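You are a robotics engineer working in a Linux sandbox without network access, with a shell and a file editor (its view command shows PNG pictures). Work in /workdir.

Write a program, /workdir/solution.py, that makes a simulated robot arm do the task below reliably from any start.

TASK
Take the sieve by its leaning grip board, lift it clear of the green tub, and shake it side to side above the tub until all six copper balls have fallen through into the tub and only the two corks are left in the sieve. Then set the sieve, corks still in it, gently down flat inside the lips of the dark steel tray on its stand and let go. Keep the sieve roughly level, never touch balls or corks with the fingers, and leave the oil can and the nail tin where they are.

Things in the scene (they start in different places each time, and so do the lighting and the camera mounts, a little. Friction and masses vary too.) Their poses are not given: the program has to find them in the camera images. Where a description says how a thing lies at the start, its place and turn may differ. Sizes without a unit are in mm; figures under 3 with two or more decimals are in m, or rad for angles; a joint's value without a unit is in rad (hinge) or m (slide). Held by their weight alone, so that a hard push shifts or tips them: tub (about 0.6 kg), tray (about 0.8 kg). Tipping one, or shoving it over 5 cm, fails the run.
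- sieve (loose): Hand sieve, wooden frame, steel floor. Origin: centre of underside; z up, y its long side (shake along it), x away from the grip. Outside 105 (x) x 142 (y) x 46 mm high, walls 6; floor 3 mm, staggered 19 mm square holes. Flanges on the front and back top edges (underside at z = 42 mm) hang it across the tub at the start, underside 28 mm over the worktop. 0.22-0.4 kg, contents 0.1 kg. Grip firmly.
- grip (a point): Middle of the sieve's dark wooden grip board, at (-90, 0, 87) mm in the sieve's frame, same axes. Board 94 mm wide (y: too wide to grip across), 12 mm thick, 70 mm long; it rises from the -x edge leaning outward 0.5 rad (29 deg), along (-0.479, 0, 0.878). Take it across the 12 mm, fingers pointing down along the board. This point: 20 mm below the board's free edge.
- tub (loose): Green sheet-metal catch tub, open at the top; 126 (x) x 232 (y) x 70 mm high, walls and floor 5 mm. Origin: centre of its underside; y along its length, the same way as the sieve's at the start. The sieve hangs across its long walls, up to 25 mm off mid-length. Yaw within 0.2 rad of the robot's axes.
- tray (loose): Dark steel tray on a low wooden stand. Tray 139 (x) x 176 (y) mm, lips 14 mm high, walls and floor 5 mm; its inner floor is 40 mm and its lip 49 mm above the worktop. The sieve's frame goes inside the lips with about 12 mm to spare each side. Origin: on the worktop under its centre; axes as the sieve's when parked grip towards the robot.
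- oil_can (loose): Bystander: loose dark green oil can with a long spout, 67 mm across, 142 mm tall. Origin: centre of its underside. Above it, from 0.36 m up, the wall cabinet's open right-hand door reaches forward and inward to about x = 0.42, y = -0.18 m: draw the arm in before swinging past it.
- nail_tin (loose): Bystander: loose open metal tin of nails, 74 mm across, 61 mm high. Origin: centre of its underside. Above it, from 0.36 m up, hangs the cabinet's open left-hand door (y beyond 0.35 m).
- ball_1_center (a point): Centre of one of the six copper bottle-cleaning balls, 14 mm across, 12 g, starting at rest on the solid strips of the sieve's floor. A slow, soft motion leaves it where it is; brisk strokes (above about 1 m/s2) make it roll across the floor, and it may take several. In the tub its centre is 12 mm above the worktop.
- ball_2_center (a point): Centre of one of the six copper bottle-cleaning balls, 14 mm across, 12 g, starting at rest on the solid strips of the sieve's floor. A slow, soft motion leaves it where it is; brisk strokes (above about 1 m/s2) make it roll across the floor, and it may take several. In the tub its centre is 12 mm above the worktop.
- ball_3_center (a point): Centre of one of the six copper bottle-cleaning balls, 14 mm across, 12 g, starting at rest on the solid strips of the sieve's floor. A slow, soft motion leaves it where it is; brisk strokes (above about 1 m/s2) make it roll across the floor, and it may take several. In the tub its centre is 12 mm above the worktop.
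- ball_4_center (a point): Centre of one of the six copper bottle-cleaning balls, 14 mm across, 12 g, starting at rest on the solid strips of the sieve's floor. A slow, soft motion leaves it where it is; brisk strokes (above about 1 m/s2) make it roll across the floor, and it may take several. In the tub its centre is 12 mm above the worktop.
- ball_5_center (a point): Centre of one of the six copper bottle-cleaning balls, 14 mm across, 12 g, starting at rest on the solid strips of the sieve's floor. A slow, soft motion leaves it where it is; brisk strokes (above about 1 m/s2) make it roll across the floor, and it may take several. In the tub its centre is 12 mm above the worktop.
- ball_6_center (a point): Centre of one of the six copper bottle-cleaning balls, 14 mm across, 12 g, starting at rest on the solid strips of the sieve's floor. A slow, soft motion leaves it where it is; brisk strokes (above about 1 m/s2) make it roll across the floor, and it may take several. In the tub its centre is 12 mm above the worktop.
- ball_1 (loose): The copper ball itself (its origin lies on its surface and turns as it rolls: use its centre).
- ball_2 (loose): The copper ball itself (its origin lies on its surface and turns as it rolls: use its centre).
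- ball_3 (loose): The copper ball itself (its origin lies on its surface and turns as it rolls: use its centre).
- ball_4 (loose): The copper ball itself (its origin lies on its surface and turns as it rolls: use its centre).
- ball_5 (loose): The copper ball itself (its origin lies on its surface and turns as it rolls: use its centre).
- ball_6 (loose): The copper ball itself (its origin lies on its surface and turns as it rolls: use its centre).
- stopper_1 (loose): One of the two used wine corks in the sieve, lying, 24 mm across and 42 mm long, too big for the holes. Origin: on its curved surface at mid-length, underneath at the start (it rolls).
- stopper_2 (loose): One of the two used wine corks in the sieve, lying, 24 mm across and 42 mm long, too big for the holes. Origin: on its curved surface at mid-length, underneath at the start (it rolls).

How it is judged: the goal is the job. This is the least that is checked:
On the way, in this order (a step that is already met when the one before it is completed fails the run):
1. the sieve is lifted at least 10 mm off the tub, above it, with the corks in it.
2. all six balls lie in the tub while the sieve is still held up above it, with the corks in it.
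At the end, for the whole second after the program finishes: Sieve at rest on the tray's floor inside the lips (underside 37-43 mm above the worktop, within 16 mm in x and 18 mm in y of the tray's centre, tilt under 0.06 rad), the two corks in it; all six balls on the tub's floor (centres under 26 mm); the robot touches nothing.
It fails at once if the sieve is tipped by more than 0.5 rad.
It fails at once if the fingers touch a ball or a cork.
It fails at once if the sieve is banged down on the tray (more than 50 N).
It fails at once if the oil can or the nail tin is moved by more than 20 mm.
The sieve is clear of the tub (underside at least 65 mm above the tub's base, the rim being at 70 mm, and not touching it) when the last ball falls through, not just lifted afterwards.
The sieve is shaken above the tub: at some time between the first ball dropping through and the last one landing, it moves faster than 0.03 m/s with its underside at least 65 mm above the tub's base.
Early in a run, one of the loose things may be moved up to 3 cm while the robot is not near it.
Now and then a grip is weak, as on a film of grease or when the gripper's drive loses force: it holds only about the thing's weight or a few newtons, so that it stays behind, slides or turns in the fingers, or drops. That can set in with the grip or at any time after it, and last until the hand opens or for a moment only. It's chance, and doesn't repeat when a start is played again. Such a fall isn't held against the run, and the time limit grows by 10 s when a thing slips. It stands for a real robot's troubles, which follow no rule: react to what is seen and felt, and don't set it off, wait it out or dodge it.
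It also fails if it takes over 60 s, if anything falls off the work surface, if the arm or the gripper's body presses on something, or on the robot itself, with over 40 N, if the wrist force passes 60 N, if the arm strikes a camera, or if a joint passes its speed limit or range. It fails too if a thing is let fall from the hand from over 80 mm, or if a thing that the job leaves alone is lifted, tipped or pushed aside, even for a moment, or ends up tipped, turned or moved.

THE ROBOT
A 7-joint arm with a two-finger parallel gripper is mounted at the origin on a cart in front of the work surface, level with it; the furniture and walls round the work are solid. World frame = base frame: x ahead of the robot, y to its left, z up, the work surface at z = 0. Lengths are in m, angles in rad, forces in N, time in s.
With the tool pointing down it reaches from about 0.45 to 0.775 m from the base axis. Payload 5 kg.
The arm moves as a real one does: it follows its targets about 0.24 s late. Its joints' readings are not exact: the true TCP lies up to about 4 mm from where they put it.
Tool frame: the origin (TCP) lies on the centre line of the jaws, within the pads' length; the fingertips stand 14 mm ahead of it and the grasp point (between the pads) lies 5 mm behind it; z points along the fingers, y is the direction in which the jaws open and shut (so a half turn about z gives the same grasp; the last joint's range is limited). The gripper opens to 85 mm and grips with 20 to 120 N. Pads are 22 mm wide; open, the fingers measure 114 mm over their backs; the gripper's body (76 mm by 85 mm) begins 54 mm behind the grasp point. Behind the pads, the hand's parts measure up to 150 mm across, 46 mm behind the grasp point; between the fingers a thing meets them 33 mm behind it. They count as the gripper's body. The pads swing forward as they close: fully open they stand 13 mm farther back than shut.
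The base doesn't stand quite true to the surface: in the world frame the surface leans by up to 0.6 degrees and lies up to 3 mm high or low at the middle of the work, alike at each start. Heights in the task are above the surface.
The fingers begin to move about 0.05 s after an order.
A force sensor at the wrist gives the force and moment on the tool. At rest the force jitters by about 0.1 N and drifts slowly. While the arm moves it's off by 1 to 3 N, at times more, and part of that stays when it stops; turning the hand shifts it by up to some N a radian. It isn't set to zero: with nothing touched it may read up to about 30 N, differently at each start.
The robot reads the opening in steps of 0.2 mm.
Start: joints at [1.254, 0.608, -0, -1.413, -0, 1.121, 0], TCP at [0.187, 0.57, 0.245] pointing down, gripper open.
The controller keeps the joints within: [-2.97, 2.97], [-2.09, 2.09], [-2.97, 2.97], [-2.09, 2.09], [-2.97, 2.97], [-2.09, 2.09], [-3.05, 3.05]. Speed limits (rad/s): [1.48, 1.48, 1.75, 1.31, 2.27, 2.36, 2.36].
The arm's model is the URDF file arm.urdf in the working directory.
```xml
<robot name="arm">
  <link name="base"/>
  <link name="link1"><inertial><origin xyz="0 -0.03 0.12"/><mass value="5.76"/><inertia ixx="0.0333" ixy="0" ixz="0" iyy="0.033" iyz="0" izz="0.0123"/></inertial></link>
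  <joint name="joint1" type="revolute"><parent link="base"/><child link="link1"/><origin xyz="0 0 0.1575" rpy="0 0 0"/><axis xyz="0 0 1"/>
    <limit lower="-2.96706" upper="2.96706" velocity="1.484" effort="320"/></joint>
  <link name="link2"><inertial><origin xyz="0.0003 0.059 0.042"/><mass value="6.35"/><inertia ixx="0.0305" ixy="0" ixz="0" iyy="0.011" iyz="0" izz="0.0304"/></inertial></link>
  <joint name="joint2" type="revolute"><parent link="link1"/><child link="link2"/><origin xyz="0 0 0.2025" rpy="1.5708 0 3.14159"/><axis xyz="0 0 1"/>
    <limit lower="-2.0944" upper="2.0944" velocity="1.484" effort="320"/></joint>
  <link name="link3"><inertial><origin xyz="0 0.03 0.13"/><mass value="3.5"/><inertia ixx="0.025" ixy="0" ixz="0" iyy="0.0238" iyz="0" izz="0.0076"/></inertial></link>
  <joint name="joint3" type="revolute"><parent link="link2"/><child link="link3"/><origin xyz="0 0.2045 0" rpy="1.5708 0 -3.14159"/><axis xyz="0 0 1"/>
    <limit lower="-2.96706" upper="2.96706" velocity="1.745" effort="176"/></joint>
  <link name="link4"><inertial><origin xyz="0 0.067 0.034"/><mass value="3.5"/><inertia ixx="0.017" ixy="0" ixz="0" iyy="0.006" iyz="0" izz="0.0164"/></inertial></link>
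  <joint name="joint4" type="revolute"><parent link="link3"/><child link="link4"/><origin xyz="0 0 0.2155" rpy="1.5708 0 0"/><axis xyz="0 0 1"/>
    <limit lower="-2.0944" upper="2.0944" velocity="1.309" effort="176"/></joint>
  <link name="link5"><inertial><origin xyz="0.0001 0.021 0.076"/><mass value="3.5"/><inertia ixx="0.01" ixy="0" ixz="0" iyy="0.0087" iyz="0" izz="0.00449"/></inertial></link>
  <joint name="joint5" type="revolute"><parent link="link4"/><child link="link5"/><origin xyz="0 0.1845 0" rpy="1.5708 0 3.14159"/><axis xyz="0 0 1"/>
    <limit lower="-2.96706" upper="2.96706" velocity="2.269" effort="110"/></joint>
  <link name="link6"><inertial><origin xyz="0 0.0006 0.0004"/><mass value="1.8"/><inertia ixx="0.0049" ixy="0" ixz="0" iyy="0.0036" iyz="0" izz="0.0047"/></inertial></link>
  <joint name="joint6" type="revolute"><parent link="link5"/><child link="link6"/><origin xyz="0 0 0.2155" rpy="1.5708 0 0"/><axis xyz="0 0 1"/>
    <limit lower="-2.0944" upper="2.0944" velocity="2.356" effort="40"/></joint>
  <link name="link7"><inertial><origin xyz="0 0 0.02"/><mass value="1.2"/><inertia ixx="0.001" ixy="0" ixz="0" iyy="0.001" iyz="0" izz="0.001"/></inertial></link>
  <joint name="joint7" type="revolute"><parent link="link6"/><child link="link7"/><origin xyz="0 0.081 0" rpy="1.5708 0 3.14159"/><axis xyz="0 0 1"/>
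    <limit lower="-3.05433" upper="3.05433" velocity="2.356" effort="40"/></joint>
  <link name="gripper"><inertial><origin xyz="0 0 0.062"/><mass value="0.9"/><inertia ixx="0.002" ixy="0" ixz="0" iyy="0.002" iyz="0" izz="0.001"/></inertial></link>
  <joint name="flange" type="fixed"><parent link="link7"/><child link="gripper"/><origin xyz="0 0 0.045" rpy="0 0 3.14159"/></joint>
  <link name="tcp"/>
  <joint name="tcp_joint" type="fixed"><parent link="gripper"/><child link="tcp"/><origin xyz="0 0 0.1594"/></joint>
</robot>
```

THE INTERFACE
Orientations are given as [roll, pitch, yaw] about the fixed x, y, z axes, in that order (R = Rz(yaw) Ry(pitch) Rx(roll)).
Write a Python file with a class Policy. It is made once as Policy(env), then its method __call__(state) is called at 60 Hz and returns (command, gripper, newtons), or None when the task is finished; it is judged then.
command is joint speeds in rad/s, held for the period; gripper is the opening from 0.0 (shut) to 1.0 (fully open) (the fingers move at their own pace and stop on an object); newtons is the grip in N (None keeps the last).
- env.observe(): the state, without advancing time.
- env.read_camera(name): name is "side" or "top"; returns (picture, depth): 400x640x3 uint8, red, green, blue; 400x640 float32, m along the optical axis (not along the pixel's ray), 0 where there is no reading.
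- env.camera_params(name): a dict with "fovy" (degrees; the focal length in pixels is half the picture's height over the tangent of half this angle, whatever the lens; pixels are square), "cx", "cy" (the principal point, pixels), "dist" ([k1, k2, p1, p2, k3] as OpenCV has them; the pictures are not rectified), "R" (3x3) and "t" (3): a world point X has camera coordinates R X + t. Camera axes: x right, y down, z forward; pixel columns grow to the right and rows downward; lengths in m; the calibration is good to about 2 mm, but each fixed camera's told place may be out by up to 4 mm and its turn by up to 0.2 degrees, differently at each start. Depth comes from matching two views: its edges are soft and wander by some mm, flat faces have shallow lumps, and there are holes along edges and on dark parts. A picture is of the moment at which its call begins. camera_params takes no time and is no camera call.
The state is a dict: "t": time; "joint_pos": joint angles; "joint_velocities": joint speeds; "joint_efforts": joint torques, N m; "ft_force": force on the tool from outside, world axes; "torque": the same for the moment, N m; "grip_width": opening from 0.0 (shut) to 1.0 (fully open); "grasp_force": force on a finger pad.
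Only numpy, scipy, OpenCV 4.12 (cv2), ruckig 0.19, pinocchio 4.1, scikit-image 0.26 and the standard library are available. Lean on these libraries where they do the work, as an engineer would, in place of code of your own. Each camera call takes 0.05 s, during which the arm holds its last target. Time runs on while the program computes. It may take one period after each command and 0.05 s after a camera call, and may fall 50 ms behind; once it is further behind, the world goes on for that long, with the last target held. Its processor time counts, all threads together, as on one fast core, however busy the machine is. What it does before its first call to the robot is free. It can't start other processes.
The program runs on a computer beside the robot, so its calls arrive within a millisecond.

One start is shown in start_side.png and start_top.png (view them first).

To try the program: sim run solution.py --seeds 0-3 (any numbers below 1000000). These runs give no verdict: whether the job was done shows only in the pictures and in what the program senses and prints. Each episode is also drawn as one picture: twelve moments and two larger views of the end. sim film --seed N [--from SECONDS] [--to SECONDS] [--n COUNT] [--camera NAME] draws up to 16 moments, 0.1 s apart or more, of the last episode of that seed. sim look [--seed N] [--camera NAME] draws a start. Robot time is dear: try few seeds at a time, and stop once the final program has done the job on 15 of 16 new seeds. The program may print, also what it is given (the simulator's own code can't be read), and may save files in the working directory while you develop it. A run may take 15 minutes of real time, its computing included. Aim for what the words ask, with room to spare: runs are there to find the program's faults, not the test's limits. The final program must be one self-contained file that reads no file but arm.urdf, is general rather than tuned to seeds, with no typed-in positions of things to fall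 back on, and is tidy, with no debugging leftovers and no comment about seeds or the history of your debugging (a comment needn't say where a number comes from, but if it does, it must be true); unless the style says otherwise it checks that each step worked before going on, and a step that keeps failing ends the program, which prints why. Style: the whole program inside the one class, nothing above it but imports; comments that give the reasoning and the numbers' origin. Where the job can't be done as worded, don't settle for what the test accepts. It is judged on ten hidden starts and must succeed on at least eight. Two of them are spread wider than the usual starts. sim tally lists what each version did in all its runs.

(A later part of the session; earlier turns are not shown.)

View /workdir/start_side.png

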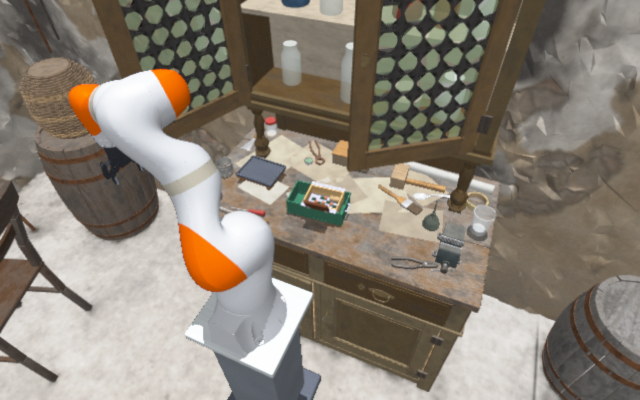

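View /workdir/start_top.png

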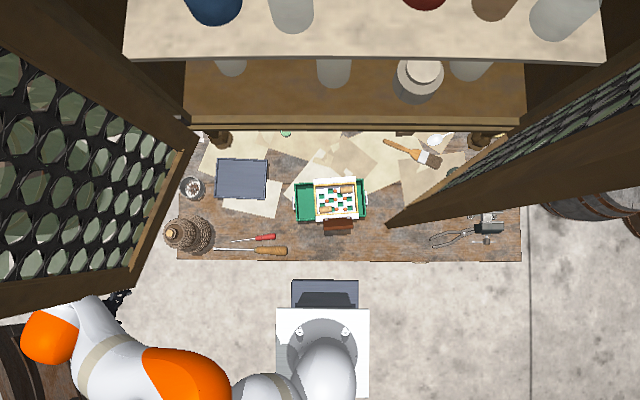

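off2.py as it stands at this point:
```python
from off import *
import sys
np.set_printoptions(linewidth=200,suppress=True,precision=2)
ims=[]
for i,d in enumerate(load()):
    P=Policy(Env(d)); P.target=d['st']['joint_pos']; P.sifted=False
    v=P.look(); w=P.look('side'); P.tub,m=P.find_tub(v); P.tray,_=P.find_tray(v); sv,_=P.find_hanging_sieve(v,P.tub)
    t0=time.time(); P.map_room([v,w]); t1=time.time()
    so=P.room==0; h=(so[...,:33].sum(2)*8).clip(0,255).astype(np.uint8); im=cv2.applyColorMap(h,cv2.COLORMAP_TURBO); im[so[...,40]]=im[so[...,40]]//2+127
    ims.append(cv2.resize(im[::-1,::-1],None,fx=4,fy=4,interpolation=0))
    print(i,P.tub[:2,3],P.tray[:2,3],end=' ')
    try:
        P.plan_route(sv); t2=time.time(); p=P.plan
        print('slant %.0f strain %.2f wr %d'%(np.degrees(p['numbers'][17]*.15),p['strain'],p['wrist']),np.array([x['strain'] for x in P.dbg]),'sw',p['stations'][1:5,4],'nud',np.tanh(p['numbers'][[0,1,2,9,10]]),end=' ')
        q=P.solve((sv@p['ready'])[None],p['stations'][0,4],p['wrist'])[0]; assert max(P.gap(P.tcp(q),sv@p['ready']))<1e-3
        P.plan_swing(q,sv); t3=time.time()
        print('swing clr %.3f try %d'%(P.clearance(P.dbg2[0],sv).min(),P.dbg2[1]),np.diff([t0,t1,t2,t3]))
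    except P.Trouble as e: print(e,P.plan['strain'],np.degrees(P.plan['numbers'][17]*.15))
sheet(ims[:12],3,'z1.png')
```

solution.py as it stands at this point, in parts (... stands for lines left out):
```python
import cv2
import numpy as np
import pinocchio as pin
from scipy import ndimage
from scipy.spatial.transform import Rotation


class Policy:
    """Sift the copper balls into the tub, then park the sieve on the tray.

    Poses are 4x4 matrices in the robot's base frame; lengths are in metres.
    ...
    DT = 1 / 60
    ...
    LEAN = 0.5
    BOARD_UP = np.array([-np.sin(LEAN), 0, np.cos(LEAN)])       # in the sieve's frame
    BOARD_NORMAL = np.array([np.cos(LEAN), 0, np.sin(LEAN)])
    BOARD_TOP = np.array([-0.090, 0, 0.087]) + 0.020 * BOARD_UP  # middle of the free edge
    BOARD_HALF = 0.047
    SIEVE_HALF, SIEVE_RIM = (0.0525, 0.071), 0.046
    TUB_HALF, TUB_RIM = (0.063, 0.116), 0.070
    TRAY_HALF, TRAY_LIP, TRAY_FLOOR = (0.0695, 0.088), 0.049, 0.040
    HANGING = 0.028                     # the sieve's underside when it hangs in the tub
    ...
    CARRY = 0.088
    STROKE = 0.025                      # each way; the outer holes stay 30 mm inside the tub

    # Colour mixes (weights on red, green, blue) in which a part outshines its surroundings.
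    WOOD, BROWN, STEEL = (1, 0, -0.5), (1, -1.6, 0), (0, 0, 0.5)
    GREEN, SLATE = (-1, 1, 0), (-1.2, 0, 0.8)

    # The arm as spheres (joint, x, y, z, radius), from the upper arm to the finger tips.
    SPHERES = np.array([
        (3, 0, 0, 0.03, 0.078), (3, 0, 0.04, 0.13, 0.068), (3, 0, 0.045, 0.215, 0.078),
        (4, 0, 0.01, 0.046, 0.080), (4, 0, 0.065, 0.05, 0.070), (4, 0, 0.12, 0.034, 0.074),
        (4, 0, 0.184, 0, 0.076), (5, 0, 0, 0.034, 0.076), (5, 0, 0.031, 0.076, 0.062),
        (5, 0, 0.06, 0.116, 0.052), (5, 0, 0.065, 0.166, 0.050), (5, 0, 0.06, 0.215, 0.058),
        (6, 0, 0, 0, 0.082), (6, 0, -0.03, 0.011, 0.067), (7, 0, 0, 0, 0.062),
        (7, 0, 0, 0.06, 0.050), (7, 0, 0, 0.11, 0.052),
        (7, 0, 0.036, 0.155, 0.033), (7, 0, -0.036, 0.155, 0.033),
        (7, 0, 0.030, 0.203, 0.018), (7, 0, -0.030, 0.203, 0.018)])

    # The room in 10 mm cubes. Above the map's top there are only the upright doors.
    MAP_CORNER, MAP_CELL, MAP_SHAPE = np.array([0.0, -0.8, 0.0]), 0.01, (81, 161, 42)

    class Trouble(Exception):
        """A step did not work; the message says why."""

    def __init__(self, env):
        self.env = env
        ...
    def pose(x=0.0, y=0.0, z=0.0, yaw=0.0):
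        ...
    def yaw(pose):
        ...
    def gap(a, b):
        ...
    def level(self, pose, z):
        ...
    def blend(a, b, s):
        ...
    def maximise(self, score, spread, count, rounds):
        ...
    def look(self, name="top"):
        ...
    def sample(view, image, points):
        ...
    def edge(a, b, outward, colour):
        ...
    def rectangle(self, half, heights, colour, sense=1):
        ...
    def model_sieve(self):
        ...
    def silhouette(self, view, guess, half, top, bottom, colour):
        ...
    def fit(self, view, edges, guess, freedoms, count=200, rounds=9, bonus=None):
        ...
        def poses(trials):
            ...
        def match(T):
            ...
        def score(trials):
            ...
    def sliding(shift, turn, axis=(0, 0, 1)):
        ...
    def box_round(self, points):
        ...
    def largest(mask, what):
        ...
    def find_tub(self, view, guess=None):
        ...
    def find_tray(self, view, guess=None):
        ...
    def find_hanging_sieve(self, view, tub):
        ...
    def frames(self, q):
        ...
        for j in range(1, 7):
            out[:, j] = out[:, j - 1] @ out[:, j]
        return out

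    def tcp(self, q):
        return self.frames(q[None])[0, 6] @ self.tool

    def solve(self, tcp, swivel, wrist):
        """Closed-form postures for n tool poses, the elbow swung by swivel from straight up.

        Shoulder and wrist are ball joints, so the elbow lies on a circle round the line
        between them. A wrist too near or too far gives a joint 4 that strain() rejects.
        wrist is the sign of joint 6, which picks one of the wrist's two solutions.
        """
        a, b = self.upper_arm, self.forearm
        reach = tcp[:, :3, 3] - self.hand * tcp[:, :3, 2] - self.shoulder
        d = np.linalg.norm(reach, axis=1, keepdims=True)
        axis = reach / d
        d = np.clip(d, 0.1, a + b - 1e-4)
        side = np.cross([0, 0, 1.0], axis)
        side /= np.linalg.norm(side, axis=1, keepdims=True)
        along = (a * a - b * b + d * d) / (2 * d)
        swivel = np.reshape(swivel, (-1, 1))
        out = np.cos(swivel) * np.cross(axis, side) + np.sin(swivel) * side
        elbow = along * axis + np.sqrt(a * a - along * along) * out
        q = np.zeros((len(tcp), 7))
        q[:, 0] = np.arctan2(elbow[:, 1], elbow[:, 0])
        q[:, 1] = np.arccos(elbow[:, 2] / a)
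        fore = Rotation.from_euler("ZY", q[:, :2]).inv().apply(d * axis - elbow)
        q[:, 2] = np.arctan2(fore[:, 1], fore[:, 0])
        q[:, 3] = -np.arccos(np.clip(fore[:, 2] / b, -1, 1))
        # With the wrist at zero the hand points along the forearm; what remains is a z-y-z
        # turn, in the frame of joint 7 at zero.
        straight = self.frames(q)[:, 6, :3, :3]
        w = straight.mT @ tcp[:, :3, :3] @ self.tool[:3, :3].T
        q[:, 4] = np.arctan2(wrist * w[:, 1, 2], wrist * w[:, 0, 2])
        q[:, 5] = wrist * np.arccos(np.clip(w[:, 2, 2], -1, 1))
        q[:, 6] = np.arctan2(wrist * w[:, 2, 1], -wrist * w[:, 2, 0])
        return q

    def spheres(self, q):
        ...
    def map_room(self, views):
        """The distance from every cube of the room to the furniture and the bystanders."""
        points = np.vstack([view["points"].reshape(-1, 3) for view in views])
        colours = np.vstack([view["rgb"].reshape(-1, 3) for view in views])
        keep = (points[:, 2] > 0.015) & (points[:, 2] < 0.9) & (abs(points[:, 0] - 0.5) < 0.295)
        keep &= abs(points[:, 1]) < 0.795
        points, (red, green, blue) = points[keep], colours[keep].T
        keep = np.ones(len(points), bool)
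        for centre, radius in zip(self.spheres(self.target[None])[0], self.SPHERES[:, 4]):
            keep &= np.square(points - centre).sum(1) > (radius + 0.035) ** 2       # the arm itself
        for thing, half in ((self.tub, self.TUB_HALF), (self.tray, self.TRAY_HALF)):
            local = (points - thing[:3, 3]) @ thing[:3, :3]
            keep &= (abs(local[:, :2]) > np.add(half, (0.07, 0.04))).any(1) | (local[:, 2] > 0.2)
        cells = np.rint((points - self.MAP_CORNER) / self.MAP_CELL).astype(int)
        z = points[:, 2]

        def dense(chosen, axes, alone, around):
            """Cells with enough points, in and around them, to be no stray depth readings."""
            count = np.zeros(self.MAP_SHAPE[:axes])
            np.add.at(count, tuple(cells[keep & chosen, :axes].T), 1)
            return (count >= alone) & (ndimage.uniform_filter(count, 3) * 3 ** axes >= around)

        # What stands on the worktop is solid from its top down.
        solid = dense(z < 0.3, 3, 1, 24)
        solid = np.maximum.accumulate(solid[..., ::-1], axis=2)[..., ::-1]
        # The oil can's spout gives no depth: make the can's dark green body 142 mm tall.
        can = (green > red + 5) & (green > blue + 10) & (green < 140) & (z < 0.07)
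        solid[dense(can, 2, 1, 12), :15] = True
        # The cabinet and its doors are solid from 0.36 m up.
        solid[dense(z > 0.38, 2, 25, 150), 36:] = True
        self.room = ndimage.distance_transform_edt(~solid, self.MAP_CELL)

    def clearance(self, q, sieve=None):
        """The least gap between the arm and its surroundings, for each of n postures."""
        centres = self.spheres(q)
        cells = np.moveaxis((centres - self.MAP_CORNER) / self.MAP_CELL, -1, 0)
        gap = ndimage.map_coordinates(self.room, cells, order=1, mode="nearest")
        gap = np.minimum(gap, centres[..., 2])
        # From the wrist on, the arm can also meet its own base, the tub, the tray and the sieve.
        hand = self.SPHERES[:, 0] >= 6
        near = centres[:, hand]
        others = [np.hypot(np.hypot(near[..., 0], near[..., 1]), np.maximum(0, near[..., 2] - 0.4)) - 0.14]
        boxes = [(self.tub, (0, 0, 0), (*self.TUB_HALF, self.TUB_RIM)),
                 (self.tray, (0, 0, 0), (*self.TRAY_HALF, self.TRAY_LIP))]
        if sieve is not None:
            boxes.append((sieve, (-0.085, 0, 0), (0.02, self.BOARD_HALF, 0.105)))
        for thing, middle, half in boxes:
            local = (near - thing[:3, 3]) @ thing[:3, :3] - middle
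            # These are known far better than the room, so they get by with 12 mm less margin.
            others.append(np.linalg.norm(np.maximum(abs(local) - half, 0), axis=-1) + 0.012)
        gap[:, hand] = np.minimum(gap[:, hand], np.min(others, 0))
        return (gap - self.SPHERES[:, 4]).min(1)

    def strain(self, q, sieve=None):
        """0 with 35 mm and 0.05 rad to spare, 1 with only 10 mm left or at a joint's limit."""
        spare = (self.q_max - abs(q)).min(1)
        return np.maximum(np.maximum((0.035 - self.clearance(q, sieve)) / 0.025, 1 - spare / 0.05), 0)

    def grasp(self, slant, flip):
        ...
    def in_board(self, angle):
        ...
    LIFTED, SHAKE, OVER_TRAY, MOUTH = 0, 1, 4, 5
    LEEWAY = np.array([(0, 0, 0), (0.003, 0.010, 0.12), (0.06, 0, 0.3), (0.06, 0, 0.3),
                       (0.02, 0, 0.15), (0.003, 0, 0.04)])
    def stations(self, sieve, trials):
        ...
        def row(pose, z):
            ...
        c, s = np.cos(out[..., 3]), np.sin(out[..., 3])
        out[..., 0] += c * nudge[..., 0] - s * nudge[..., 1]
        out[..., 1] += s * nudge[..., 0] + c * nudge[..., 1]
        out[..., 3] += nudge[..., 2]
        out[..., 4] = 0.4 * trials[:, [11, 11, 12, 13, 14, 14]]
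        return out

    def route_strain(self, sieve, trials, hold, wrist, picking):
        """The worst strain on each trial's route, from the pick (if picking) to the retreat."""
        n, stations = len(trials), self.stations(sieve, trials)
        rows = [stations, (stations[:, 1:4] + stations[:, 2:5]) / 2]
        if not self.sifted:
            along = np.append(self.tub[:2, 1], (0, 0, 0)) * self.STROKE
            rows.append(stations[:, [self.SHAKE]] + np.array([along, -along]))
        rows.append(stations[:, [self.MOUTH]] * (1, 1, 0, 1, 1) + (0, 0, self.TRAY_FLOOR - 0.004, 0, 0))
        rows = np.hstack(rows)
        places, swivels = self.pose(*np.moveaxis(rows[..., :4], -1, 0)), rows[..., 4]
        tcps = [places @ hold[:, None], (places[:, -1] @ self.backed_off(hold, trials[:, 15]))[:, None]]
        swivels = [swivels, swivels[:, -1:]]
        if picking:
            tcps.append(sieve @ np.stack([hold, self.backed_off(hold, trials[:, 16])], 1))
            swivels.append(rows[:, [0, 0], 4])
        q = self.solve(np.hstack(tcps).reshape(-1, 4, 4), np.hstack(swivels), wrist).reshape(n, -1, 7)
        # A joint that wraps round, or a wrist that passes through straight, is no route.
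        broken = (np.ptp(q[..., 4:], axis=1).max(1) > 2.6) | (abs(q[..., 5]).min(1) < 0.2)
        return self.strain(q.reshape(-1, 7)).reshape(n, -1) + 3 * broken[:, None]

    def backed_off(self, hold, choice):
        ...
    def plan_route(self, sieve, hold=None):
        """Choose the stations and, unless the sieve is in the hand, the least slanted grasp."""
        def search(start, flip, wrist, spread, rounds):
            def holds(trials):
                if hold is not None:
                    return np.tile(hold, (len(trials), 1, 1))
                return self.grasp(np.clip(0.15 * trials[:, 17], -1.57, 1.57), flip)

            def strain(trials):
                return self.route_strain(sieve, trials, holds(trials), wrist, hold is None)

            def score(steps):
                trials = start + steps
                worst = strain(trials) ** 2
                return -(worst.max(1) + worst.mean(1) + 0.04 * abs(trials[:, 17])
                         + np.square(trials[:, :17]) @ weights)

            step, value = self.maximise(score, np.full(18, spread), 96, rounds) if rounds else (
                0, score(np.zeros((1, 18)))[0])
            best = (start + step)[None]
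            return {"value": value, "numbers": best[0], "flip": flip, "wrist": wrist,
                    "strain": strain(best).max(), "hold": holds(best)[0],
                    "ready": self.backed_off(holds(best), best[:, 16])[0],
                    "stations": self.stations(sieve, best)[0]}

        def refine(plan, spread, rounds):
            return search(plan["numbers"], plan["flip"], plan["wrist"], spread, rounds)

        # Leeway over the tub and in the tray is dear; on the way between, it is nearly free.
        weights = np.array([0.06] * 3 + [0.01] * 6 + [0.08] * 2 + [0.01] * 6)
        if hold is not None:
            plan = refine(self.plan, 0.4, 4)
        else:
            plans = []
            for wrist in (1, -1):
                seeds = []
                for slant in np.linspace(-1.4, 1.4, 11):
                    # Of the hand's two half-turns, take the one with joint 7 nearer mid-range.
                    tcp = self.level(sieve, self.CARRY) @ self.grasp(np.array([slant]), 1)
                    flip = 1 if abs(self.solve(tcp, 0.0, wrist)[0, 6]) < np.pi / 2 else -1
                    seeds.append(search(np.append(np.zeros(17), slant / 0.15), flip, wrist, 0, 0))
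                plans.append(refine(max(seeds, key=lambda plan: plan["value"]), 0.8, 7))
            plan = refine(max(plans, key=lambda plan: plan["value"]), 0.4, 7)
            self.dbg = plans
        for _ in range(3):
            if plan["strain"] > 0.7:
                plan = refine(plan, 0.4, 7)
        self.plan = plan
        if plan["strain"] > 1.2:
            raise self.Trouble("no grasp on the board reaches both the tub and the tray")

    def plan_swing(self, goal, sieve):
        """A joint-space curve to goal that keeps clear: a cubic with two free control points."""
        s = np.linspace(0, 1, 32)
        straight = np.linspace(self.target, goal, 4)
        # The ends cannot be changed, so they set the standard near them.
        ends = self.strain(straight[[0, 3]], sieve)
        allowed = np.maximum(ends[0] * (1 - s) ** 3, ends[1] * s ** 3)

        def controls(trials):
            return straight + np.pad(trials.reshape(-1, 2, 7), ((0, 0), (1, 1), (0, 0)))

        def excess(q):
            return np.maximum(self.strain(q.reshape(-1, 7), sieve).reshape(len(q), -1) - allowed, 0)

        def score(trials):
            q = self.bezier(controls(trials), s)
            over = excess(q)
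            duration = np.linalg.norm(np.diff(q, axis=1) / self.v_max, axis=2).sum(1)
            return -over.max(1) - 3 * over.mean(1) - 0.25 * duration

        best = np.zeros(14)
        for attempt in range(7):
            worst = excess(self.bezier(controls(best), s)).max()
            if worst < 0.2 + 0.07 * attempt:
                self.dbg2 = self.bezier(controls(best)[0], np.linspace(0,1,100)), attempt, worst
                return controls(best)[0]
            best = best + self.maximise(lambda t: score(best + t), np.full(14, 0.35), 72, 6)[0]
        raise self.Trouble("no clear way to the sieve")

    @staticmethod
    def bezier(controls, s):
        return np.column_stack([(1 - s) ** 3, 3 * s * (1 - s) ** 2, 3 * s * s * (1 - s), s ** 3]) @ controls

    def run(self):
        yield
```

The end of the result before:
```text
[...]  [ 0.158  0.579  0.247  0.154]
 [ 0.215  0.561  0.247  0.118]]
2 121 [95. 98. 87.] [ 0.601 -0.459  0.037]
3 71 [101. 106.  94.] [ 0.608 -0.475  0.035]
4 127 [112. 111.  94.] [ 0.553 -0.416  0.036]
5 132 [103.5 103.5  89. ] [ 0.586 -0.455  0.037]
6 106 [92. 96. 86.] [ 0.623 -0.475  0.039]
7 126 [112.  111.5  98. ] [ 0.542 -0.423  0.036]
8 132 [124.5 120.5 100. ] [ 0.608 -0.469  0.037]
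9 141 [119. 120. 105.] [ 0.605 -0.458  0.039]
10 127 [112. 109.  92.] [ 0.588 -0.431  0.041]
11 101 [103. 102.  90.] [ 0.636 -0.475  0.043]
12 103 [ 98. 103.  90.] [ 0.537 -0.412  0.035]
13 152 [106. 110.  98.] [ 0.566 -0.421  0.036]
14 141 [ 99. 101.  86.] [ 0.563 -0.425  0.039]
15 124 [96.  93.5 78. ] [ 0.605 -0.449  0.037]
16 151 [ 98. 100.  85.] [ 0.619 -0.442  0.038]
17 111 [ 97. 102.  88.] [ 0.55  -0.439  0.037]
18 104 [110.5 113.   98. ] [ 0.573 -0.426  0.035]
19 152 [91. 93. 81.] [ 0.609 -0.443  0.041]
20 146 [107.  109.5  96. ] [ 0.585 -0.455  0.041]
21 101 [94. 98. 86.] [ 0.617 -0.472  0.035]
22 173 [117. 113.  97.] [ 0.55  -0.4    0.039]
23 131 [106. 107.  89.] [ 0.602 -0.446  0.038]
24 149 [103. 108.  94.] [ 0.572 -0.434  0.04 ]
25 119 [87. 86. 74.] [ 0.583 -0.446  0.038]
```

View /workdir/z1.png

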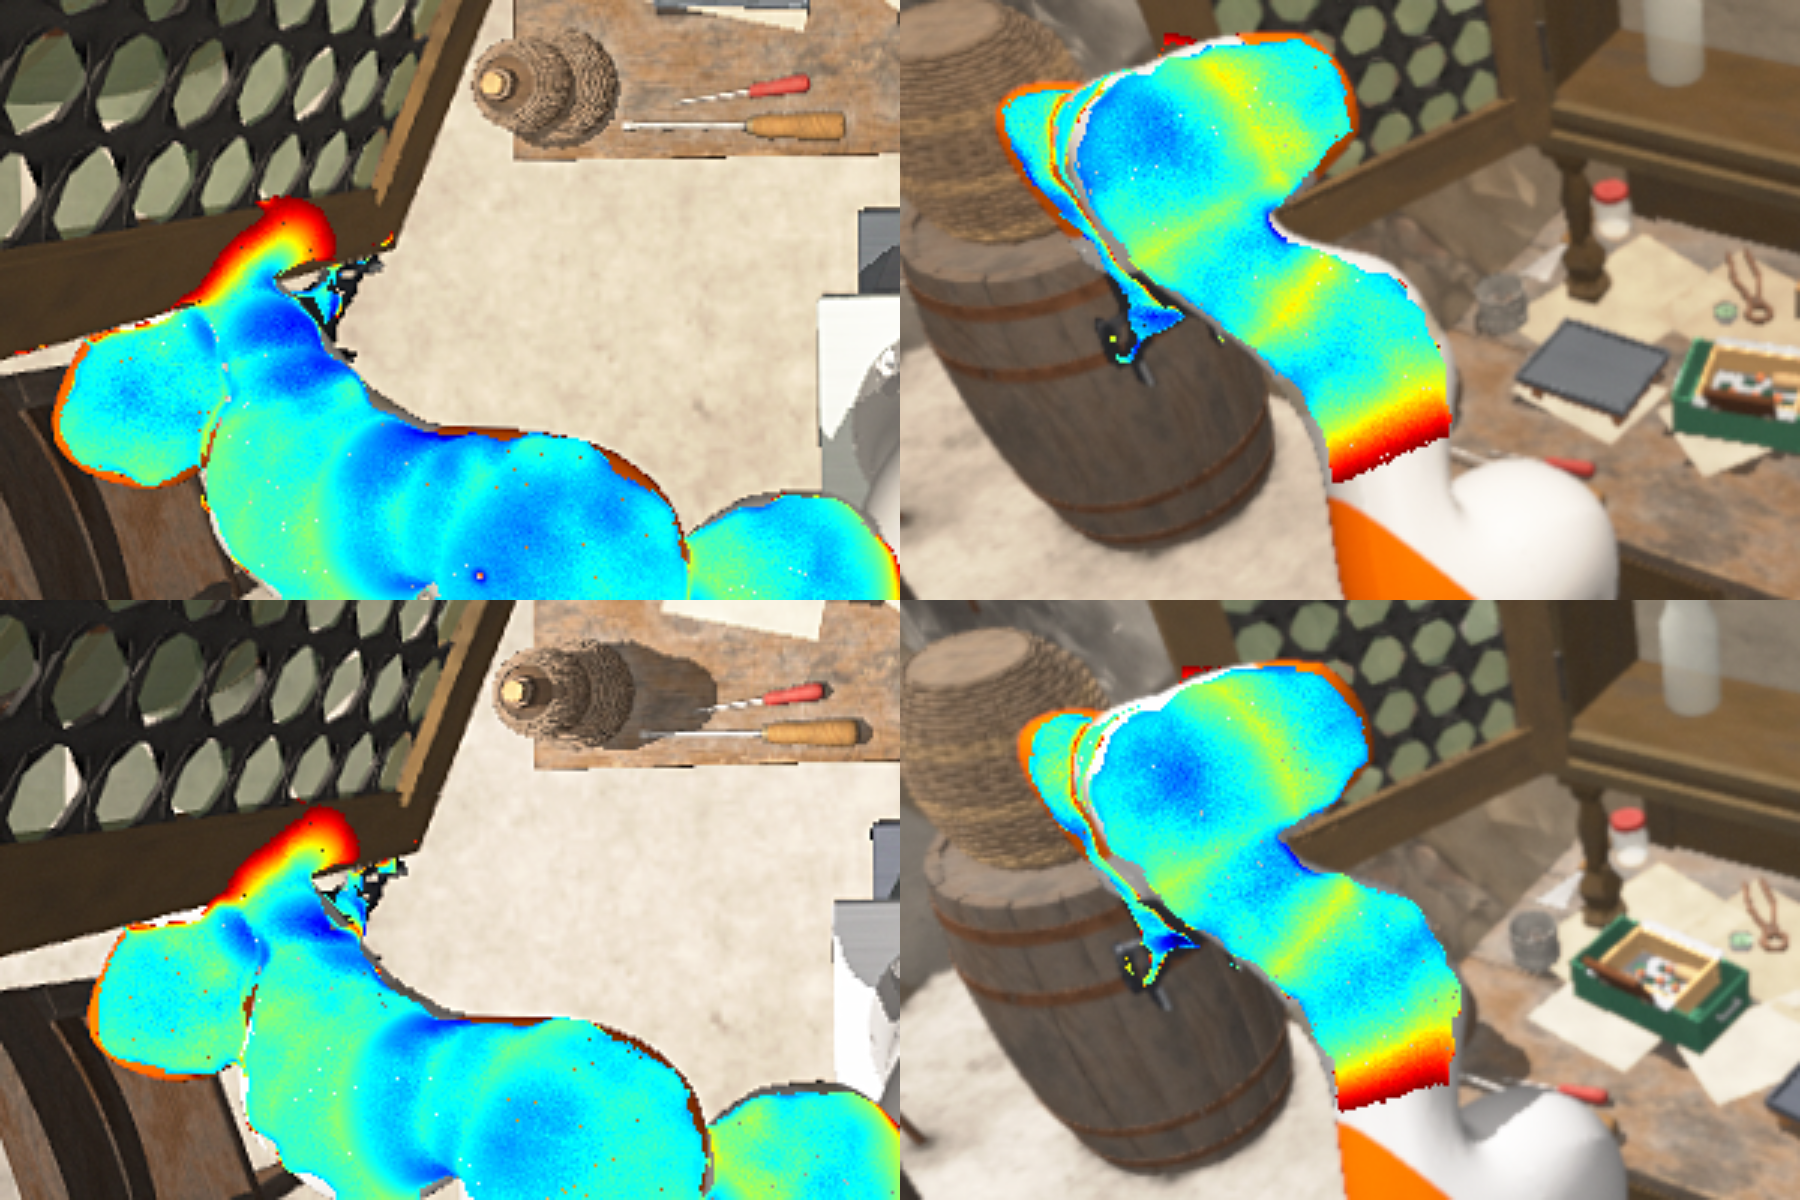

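```bash
cd /workdir; python3 - <<'E'
s=open('part1.py').read()
s=s.replace("np.array([0.0, -0.8, 0.0]), 0.01, (81, 161, 42)","np.array([-0.1, -0.8, 0.0]), 0.01, (91, 161, 42)")
s=s.replace("from scipy import ndimage\n","from scipy import ndimage, optimize\nfrom scipy.interpolate import BSpline\n")
s=s.replace("(3, 0, 0, 0.03, 0.078), (3, 0, 0.04, 0.13, 0.068), (3, 0, 0.045, 0.215, 0.078),","(3, 0, 0, 0.03, 0.080), (3, 0, 0.03, 0.12, 0.074), (3, 0, 0.045, 0.215, 0.078),")
s=s.replace("(4, 0, 0.184, 0, 0.076), (5, 0, 0, 0.034, 0.076),","(4, 0, 0.175, 0.005, 0.078), (5, 0, 0, 0.034, 0.076),")
open('part1.py','w').write(s)
s=open('part2.py').read()
s=s.replace("""(abs(points[:, 0] - 0.5) < 0.295)
        keep &= abs(points[:, 1]) < 0.795
""","""(abs(points[:, 0] - 0.35) < 0.45)
        keep &= (abs(points[:, 1]) < 0.8) & (np.hypot(points[:, 0], points[:, 1]) > 0.3)
""")
s=s.replace("""        # The oil can's spout gives no depth: make the can's dark green body 142 mm tall.
        can = (green > red + 5) & (green > blue + 10) & (green < 140) & (z < 0.07)
        solid[dense(can, 2, 1, 12), :15] = True
""","""        # The oil can's spout gives no depth: make low, dull greenish things 142 mm tall.
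        can = dense((green > 0.92 * red) & (green > blue) & (green < 140) & (z < 0.07), 2, 1, 12)
        solid[can & solid[..., 2] & ~ndimage.binary_dilation(solid[..., 8], iterations=5), :15] = True
""")
s=s.replace('''"""The least gap between the arm and its surroundings, for each of n postures."""''','''"""The gap between each of the arm's spheres and its surroundings, for n postures."""''')
s=s.replace("return (gap - self.SPHERES[:, 4]).min(1)","return gap - self.SPHERES[:, 4]")
s=s.replace("""        return np.maximum(np.maximum((0.035 - self.clearance(q, sieve)) / 0.025, 1 - spare / 0.05), 0)
""","""        gap = self.clearance(q, sieve).min(1)
        return np.maximum(np.maximum((0.035 - gap) / 0.025, 1 - spare / 0.05), 0)
""")
# drop the second wrist solution
s=s.replace("def solve(self, tcp, swivel, wrist):","def solve(self, tcp, swivel):").replace("        wrist is the sign of joint 6, which picks one of the wrist's two solutions.\n","")
s=s.replace("wrist * w[","w[").replace("wrist * np.arccos","np.arccos").replace("hold, wrist, picking","hold, picking").replace("np.hstack(swivels), wrist)","np.hstack(swivels))")
s=s.replace("flip, wrist, spread","flip, spread").replace("holds(trials), wrist, hold","holds(trials), hold").replace(' "wrist": wrist,','').replace(' plan["wrist"],','')
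s=s.replace("(abs(q[..., 5]).min(1) < 0.2)","(q[..., 5].min(1) < 0.2)")
a=s.index("            plans = []\n"); b=s.index("            self.dbg = plans")
s=s[:a]+'''            seeds = []
            for slant in np.linspace(-1.4, 1.4, 15):
                # Of the hand's two half-turns, take the one with joint 7 nearer mid-range.
                tcp = self.level(sieve, self.CARRY) @ self.grasp(np.array([slant]), 1)
                flip = 1 if abs(self.solve(tcp, 0.0)[0, 6]) < np.pi / 2 else -1
                seeds.append(search(np.append(np.zeros(17), slant / 0.15), flip, 0, 0))
            # The hand may come from the right, from above or from the left: try each.
            plans = [refine(max(group, key=lambda plan: plan["value"]), 0.8, 7)
                     for group in (seeds[:4], seeds[4:11], seeds[11:])]
            plan = refine(max(plans, key=lambda plan: plan["value"]), 0.4, 8)
'''+s[b:]
a=s.index("    def plan_swing")
s=s[:a]+'''    def plan_swing(self, goal, sieve):
        """A joint-space spline to goal that keeps the empty hand and the arm clear of all."""
        knots = np.r_[0, 0, 0, np.linspace(0, 1, 7), 1, 1, 1]
        basis = BSpline.design_matrix(np.linspace(0, 1, 60), knots, 3).toarray()
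        steps = np.diff(np.eye(9), axis=0)
        smooth = steps.T @ steps + 2 * np.diff(steps, axis=0).T @ np.diff(steps, axis=0)
        probes = np.vstack([np.zeros(7), 1e-3 * np.eye(7)])

        def controls(inner):
            return np.vstack([self.target, inner.reshape(7, 7), goal])

        def cost(inner):
            c = controls(inner)
            gaps = self.clearance(((basis @ c)[:, None] + probes).reshape(-1, 7), sieve)
            pressed = np.square(np.maximum(0.055 - gaps, 0) / 0.055).sum(1).reshape(-1, 8)
            slope = basis.T @ (pressed[:, 1:] - pressed[:, :1]) / 1e-3 + 2 * smooth @ c
            return pressed[:, 0].sum() + np.sum(c * (smooth @ c)), slope[1:-1].ravel()

        # If the direct way is blocked, start again from one with the arm drawn in: upper arm
        # upright and elbow folded, the wrist is 0.33 m out and passes inside both doors.
        direct = np.linspace(self.target, goal, 9)[1:-1]
        drawn_in = np.linspace(self.target, goal, 7)
        drawn_in[1:-1, 1:4] = -0.1, 0, -2.0
        drawn_in[1:-1, 0] = np.linspace(self.target[0], goal[0], 5)
        far = abs(goal[0] - self.target[0]) > 0.5
        # The ends cannot be changed, so they set the standard near them.
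        ends = self.clearance(np.array([self.target, goal]), sieve).min(1) - 0.005
        needed = np.minimum(0.018, np.minimum(ends[0] + np.arange(60) * 0.003,
                                              ends[1] + np.arange(60)[::-1] * 0.002))
        for guess in (drawn_in, direct) if far else (direct, drawn_in):
            limits = np.tile(np.column_stack([0.02 - self.q_max, self.q_max - 0.02]), (7, 1))
            inner = optimize.minimize(cost, guess.ravel(), jac=True, bounds=limits,
                                      method="L-BFGS-B", options={"maxfun": 50}).x
            if (self.clearance(basis @ controls(inner), sieve).min(1) >= needed).all():
                self.dbg2 = basis @ controls(inner), guess is direct
                return BSpline(knots, controls(inner), 3)(np.linspace(0, 1, 200))
        raise self.Trouble("no clear way to the sieve")

'''
open('part2.py','w').write(s)
s=open('off2.py').read()
s=s.replace(" wr %d","").replace(",p['wrist']","")
s=s.replace("print('swing clr %.3f try %d'%(P.clearance(P.dbg2[0],sv).min(),P.dbg2[1]),","c=P.clearance(P.dbg2[0],sv).min(1); print('swing',(c[[0,2,5,-1]]*1e3).round(),'%.3f try %d len %.2f'%(c[8:-3].min(),P.dbg2[1],abs(np.diff(P.dbg2[0],axis=0)/P.v_max).max(1).sum()),")
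open('off2.py','w').write(s)
E
cat part[123].py > solution.py; OMP_NUM_THREADS=1 python3 off2.py
```

View /workdir/z1.png

```text
0 [0.59 0.  ] [0.55 0.25] slant -73 strain 0.20 [0.62 3.45 3.36] sw [-0.75 -0.95  0.29  0.1 ] nud [ 0.47 -0.59 -0.65 -0.1  -0.04] swing [-23.  77. 130.  27.] 0.051 try 0 len 2.42 [0.21 0.47 0.2 ]
1 [0.61 0.19] [ 0.5  -0.14] slant -72 strain 0.07 [0.33 2.37 2.75] sw [ 0.75 -0.22 -0.32  0.04] nud [ 0.16  0.44 -0.31 -0.07 -0.02] swing [-23.  93. 185.  26.] 0.051 try 0 len 1.26 [0.25 0.47 0.19]
2 [ 0.61 -0.09] [0.59 0.16] slant -71 strain 0.24 [0.35 2.39 2.24] sw [-0.28 -0.44 -0.36  0.73] nud [0.13 0.39 0.18 0.01 0.02] swing [-23.  79. 133.  28.] 0.051 try 0 len 2.23 [0.22 0.47 0.18]
3 [0.58 0.18] [ 0.52 -0.09] slant -76 strain 0.15 [0.39 0.71 3.07] sw [ 0.25 -1.59 -0.35 -0.09] nud [-0.11 -0.08  0.31 -0.17  0.22] swing [-23.  94. 185.  25.] 0.053 try 0 len 1.34 [0.21 0.48 0.18]
4 [0.51 0.03] [0.55 0.29] slant -79 strain 0.36 [0.55 3.88 3.48] sw [-0.83  0.24  0.21  0.05] nud [-0.4  -0.03  0.52  0.33  0.21] swing [-23.  80. 139.  26.] 0.051 try 0 len 2.52 [0.17 0.31 0.12]
5 [0.56 0.26] [ 0.51 -0.11] slant -81 strain 0.41 [0.64 3.88 3.75] sw [ 0.52 -0.52 -0.59  0.04] nud [-0.17  0.6   0.46 -0.59 -0.13] swing [-23.  93. 183.  23.] 0.051 try 0 len 1.28 [0.17 0.3  0.12]
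6 [0.56 0.08] [ 0.55 -0.16] slant -73 strain 0.04 [0.03 1.24 0.78] sw [-0.6  -0.12 -0.13 -0.23] nud [-0.1   0.06 -0.11  0.05  0.07] swing [-23.  80. 137.  27.] 0.051 try 0 len 2.32 [0.15 0.3  0.18]
7 [ 0.61 -0.11] [0.53 0.25] slant -64 strain 1.08 [1.1  2.78 2.86] sw [-0.33 -0.08  0.12  0.36] nud [-0.1   0.05 -0.2  -0.21 -0.08] swing [-23.  81. 137.  29.] 0.051 try 0 len 2.25 [0.16 0.66 0.17]
8 [0.55 0.23] [ 0.49 -0.05] slant -71 strain 0.15 [0.27 1.85 3.4 ] sw [ 0.78 -0.41 -0.47 -0.2 ] nud [-0.48  0.48 -0.42 -0.11 -0.25] swing [-23.  93. 182.  28.] 0.051 try 0 len 1.24 [0.22 0.44 0.17]
9 [ 0.59 -0.02] [0.53 0.28] slant -72 strain 0.48 [0.65 1.47 3.37] sw [-0.55 -0.57 -0.09  0.26] nud [0.5  0.57 0.03 0.07 0.66] swing [-23.  81. 138.  26.] 0.052 try 0 len 2.34 [0.24 0.45 0.17]
10 [0.5  0.13] [ 0.5  -0.12] slant -82 strain 1.03 [1.07 4.23 3.58] sw [-0.46 -0.17 -0.29 -0.35] nud [-0.11 -0.16  0.44  0.11 -0.51] swing [-23.  80. 136.  23.] 0.051 try 0 len 2.26 [0.23 0.74 0.17]
11 [0.57 0.16] [ 0.45 -0.14] slant -79 strain 0.42 [0.48 2.84 2.4 ] sw [ 0.73  0.07 -0.01  0.2 ] nud [-0.33  0.7  -0.11 -0.17 -0.16] swing [-23.  94. 185.  28.] 0.051 try 0 len 1.30 [0.24 0.45 0.17]
12 [ 0.55 -0.04] [0.55 0.3 ] slant -84 strain 0.55 [0.79 3.43 2.99] sw [-0.41 -0.01  0.59  0.28] nud [-0.06 -0.81  0.32  0.13  0.59] swing [-23.  80. 136.  23.] 0.052 try 0 len 2.38 [0.23 0.45 0.17]
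13 [ 0.59 -0.07] [0.6  0.18] slant -73 strain 0.11 [0.5  2.56 2.61] sw [-0.32 -0.87  0.2   0.16] nud [0.18 0.35 0.02 0.57 0.29] swing [-23.  81. 139.  25.] 0.051 try 0 len 2.28 [0.24 0.45 0.18]
14 [0.58 0.01] [0.59 0.28] slant -71 strain 0.16 [0.59 2.25 3.48] sw [-0.99  0.38 -0.02  0.24] nud [-0.68 -0.6  -0.35 -0.01 -0.01] swing [-23.  80. 140.  29.] 0.051 try 0 len 2.60 [0.24 0.45 0.17]
15 [0.6  0.25] [ 0.55 -0.19] slant -69 strain 0.41 [0.45 0.92 2.48] sw [ 0.17  0.24 -0.61 -0.  ] nud [ 0.44  0.35  0.48 -0.11 -0.01] swing [-23.  94. 185.  27.] 0.052 try 0 len 1.32 [0.23 0.44 0.17]
16 [ 0.54 -0.14] [0.56 0.23] slant -71 strain 0.21 [0.49 1.98 3.09] sw [-0.11 -0.39 -0.28  0.72] nud [-0.46 -0.09 -0.39  0.17 -0.28] swing [-23.  81. 140.  26.] 0.051 try 0 len 2.21 [0.21 0.44 0.17]
17 [0.59 0.18] [ 0.51 -0.11] slant -73 strain 0.26 [0.5  1.86 2.81] sw [ 0.18  0.57 -0.65  0.01] nud [-0.5   0.58  0.24 -0.   -0.21] swing [-23.  93. 185.  27.] 0.052 try 0 len 1.35 [0.22 0.45 0.17]
18 [ 0.56 -0.1 ] [0.54 0.26] slant -71 strain 0.14 [0.41 3.   3.48] sw [-0.54 -0.66  0.17  0.09] nud [-0.07 -0.33 -0.58  0.43  0.38] swing [-23.  80. 139.  26.] 0.051 try 0 len 2.40 [0.22 0.45 0.17]
19 [ 0.52 -0.07] [0.59 0.17] slant -71 strain 0.39 [0.54 1.71 1.6 ] sw [-0.04 -0.42 -0.06  0.8 ] nud [ 0.05 -0.13  0.45 -0.05  0.21] swing [-25.  84. 150.  28.] 0.052 try 0 len 2.07 [0.21 0.44 0.17]
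20 [0.52 0.21] [ 0.57 -0.08] slant -86 strain 0.73 [0.85 1.92 3.54] sw [ 0.44  0.47 -0.86 -0.26] nud [ 0.09  0.11  0.5   0.07 -0.04] swing [-23.  93. 181.  22.] 0.052 try 0 len 1.40 [0.22 0.72 0.17]
21 [ 0.51 -0.11] [0.48 0.21] slant -72 strain 0.25 [0.36 1.5  1.71] sw [-0.22 -0.27 -0.14  0.62] nud [-0.43 -0.42 -0.31  0.15 -0.03] swing [-19.  77. 133.  28.] 0.052 try 0 len 2.19 [0.22 0.44 0.17]
22 [ 0.61 -0.01] [0.59 0.23] slant -71 strain 0.50 [0.65 1.42 3.4 ] sw [-0.63 -0.76  0.11  0.25] nud [ 0.01 -0.4  -0.42  0.3   0.26] swing [-23.  80. 136.  29.] 0.051 try 0 len 2.36 [0.22 0.44 0.18]
23 [0.57 0.17] [ 0.52 -0.09] slant -75 strain 0.02 [0.28 3.4  2.44] sw [-1.12 -0.46 -0.09 -0.18] nud [ 0.03  0.04  0.12 -0.26 -0.18] swing [-23.  79. 132.  26.] 0.051 try 0 len 2.58 [0.21 0.44 0.17]
24 [0.51 0.02] [0.57 0.3 ] slant -81 strain 0.47 [0.7  3.88 3.8 ] sw [-0.52 -0.26  0.64  0.4 ] nud [ 0.02 -0.39  0.11  0.05  0.56] swing [-23.  81. 140.  23.] 0.052 try 0 len 2.36 [0.24 0.44 0.22]
25 [0.53 0.15] [ 0.46 -0.14] slant -75 strain 0.04 [0.05 1.71 3.55] sw [-0.8  -0.26  0.04 -0.02] nud [ 0.03  0.2   0.17 -0.1  -0.1 ] swing [-23.  80. 135.  27.] 0.051 try 0 len 2.38 [0.24 0.43 0.17]
```

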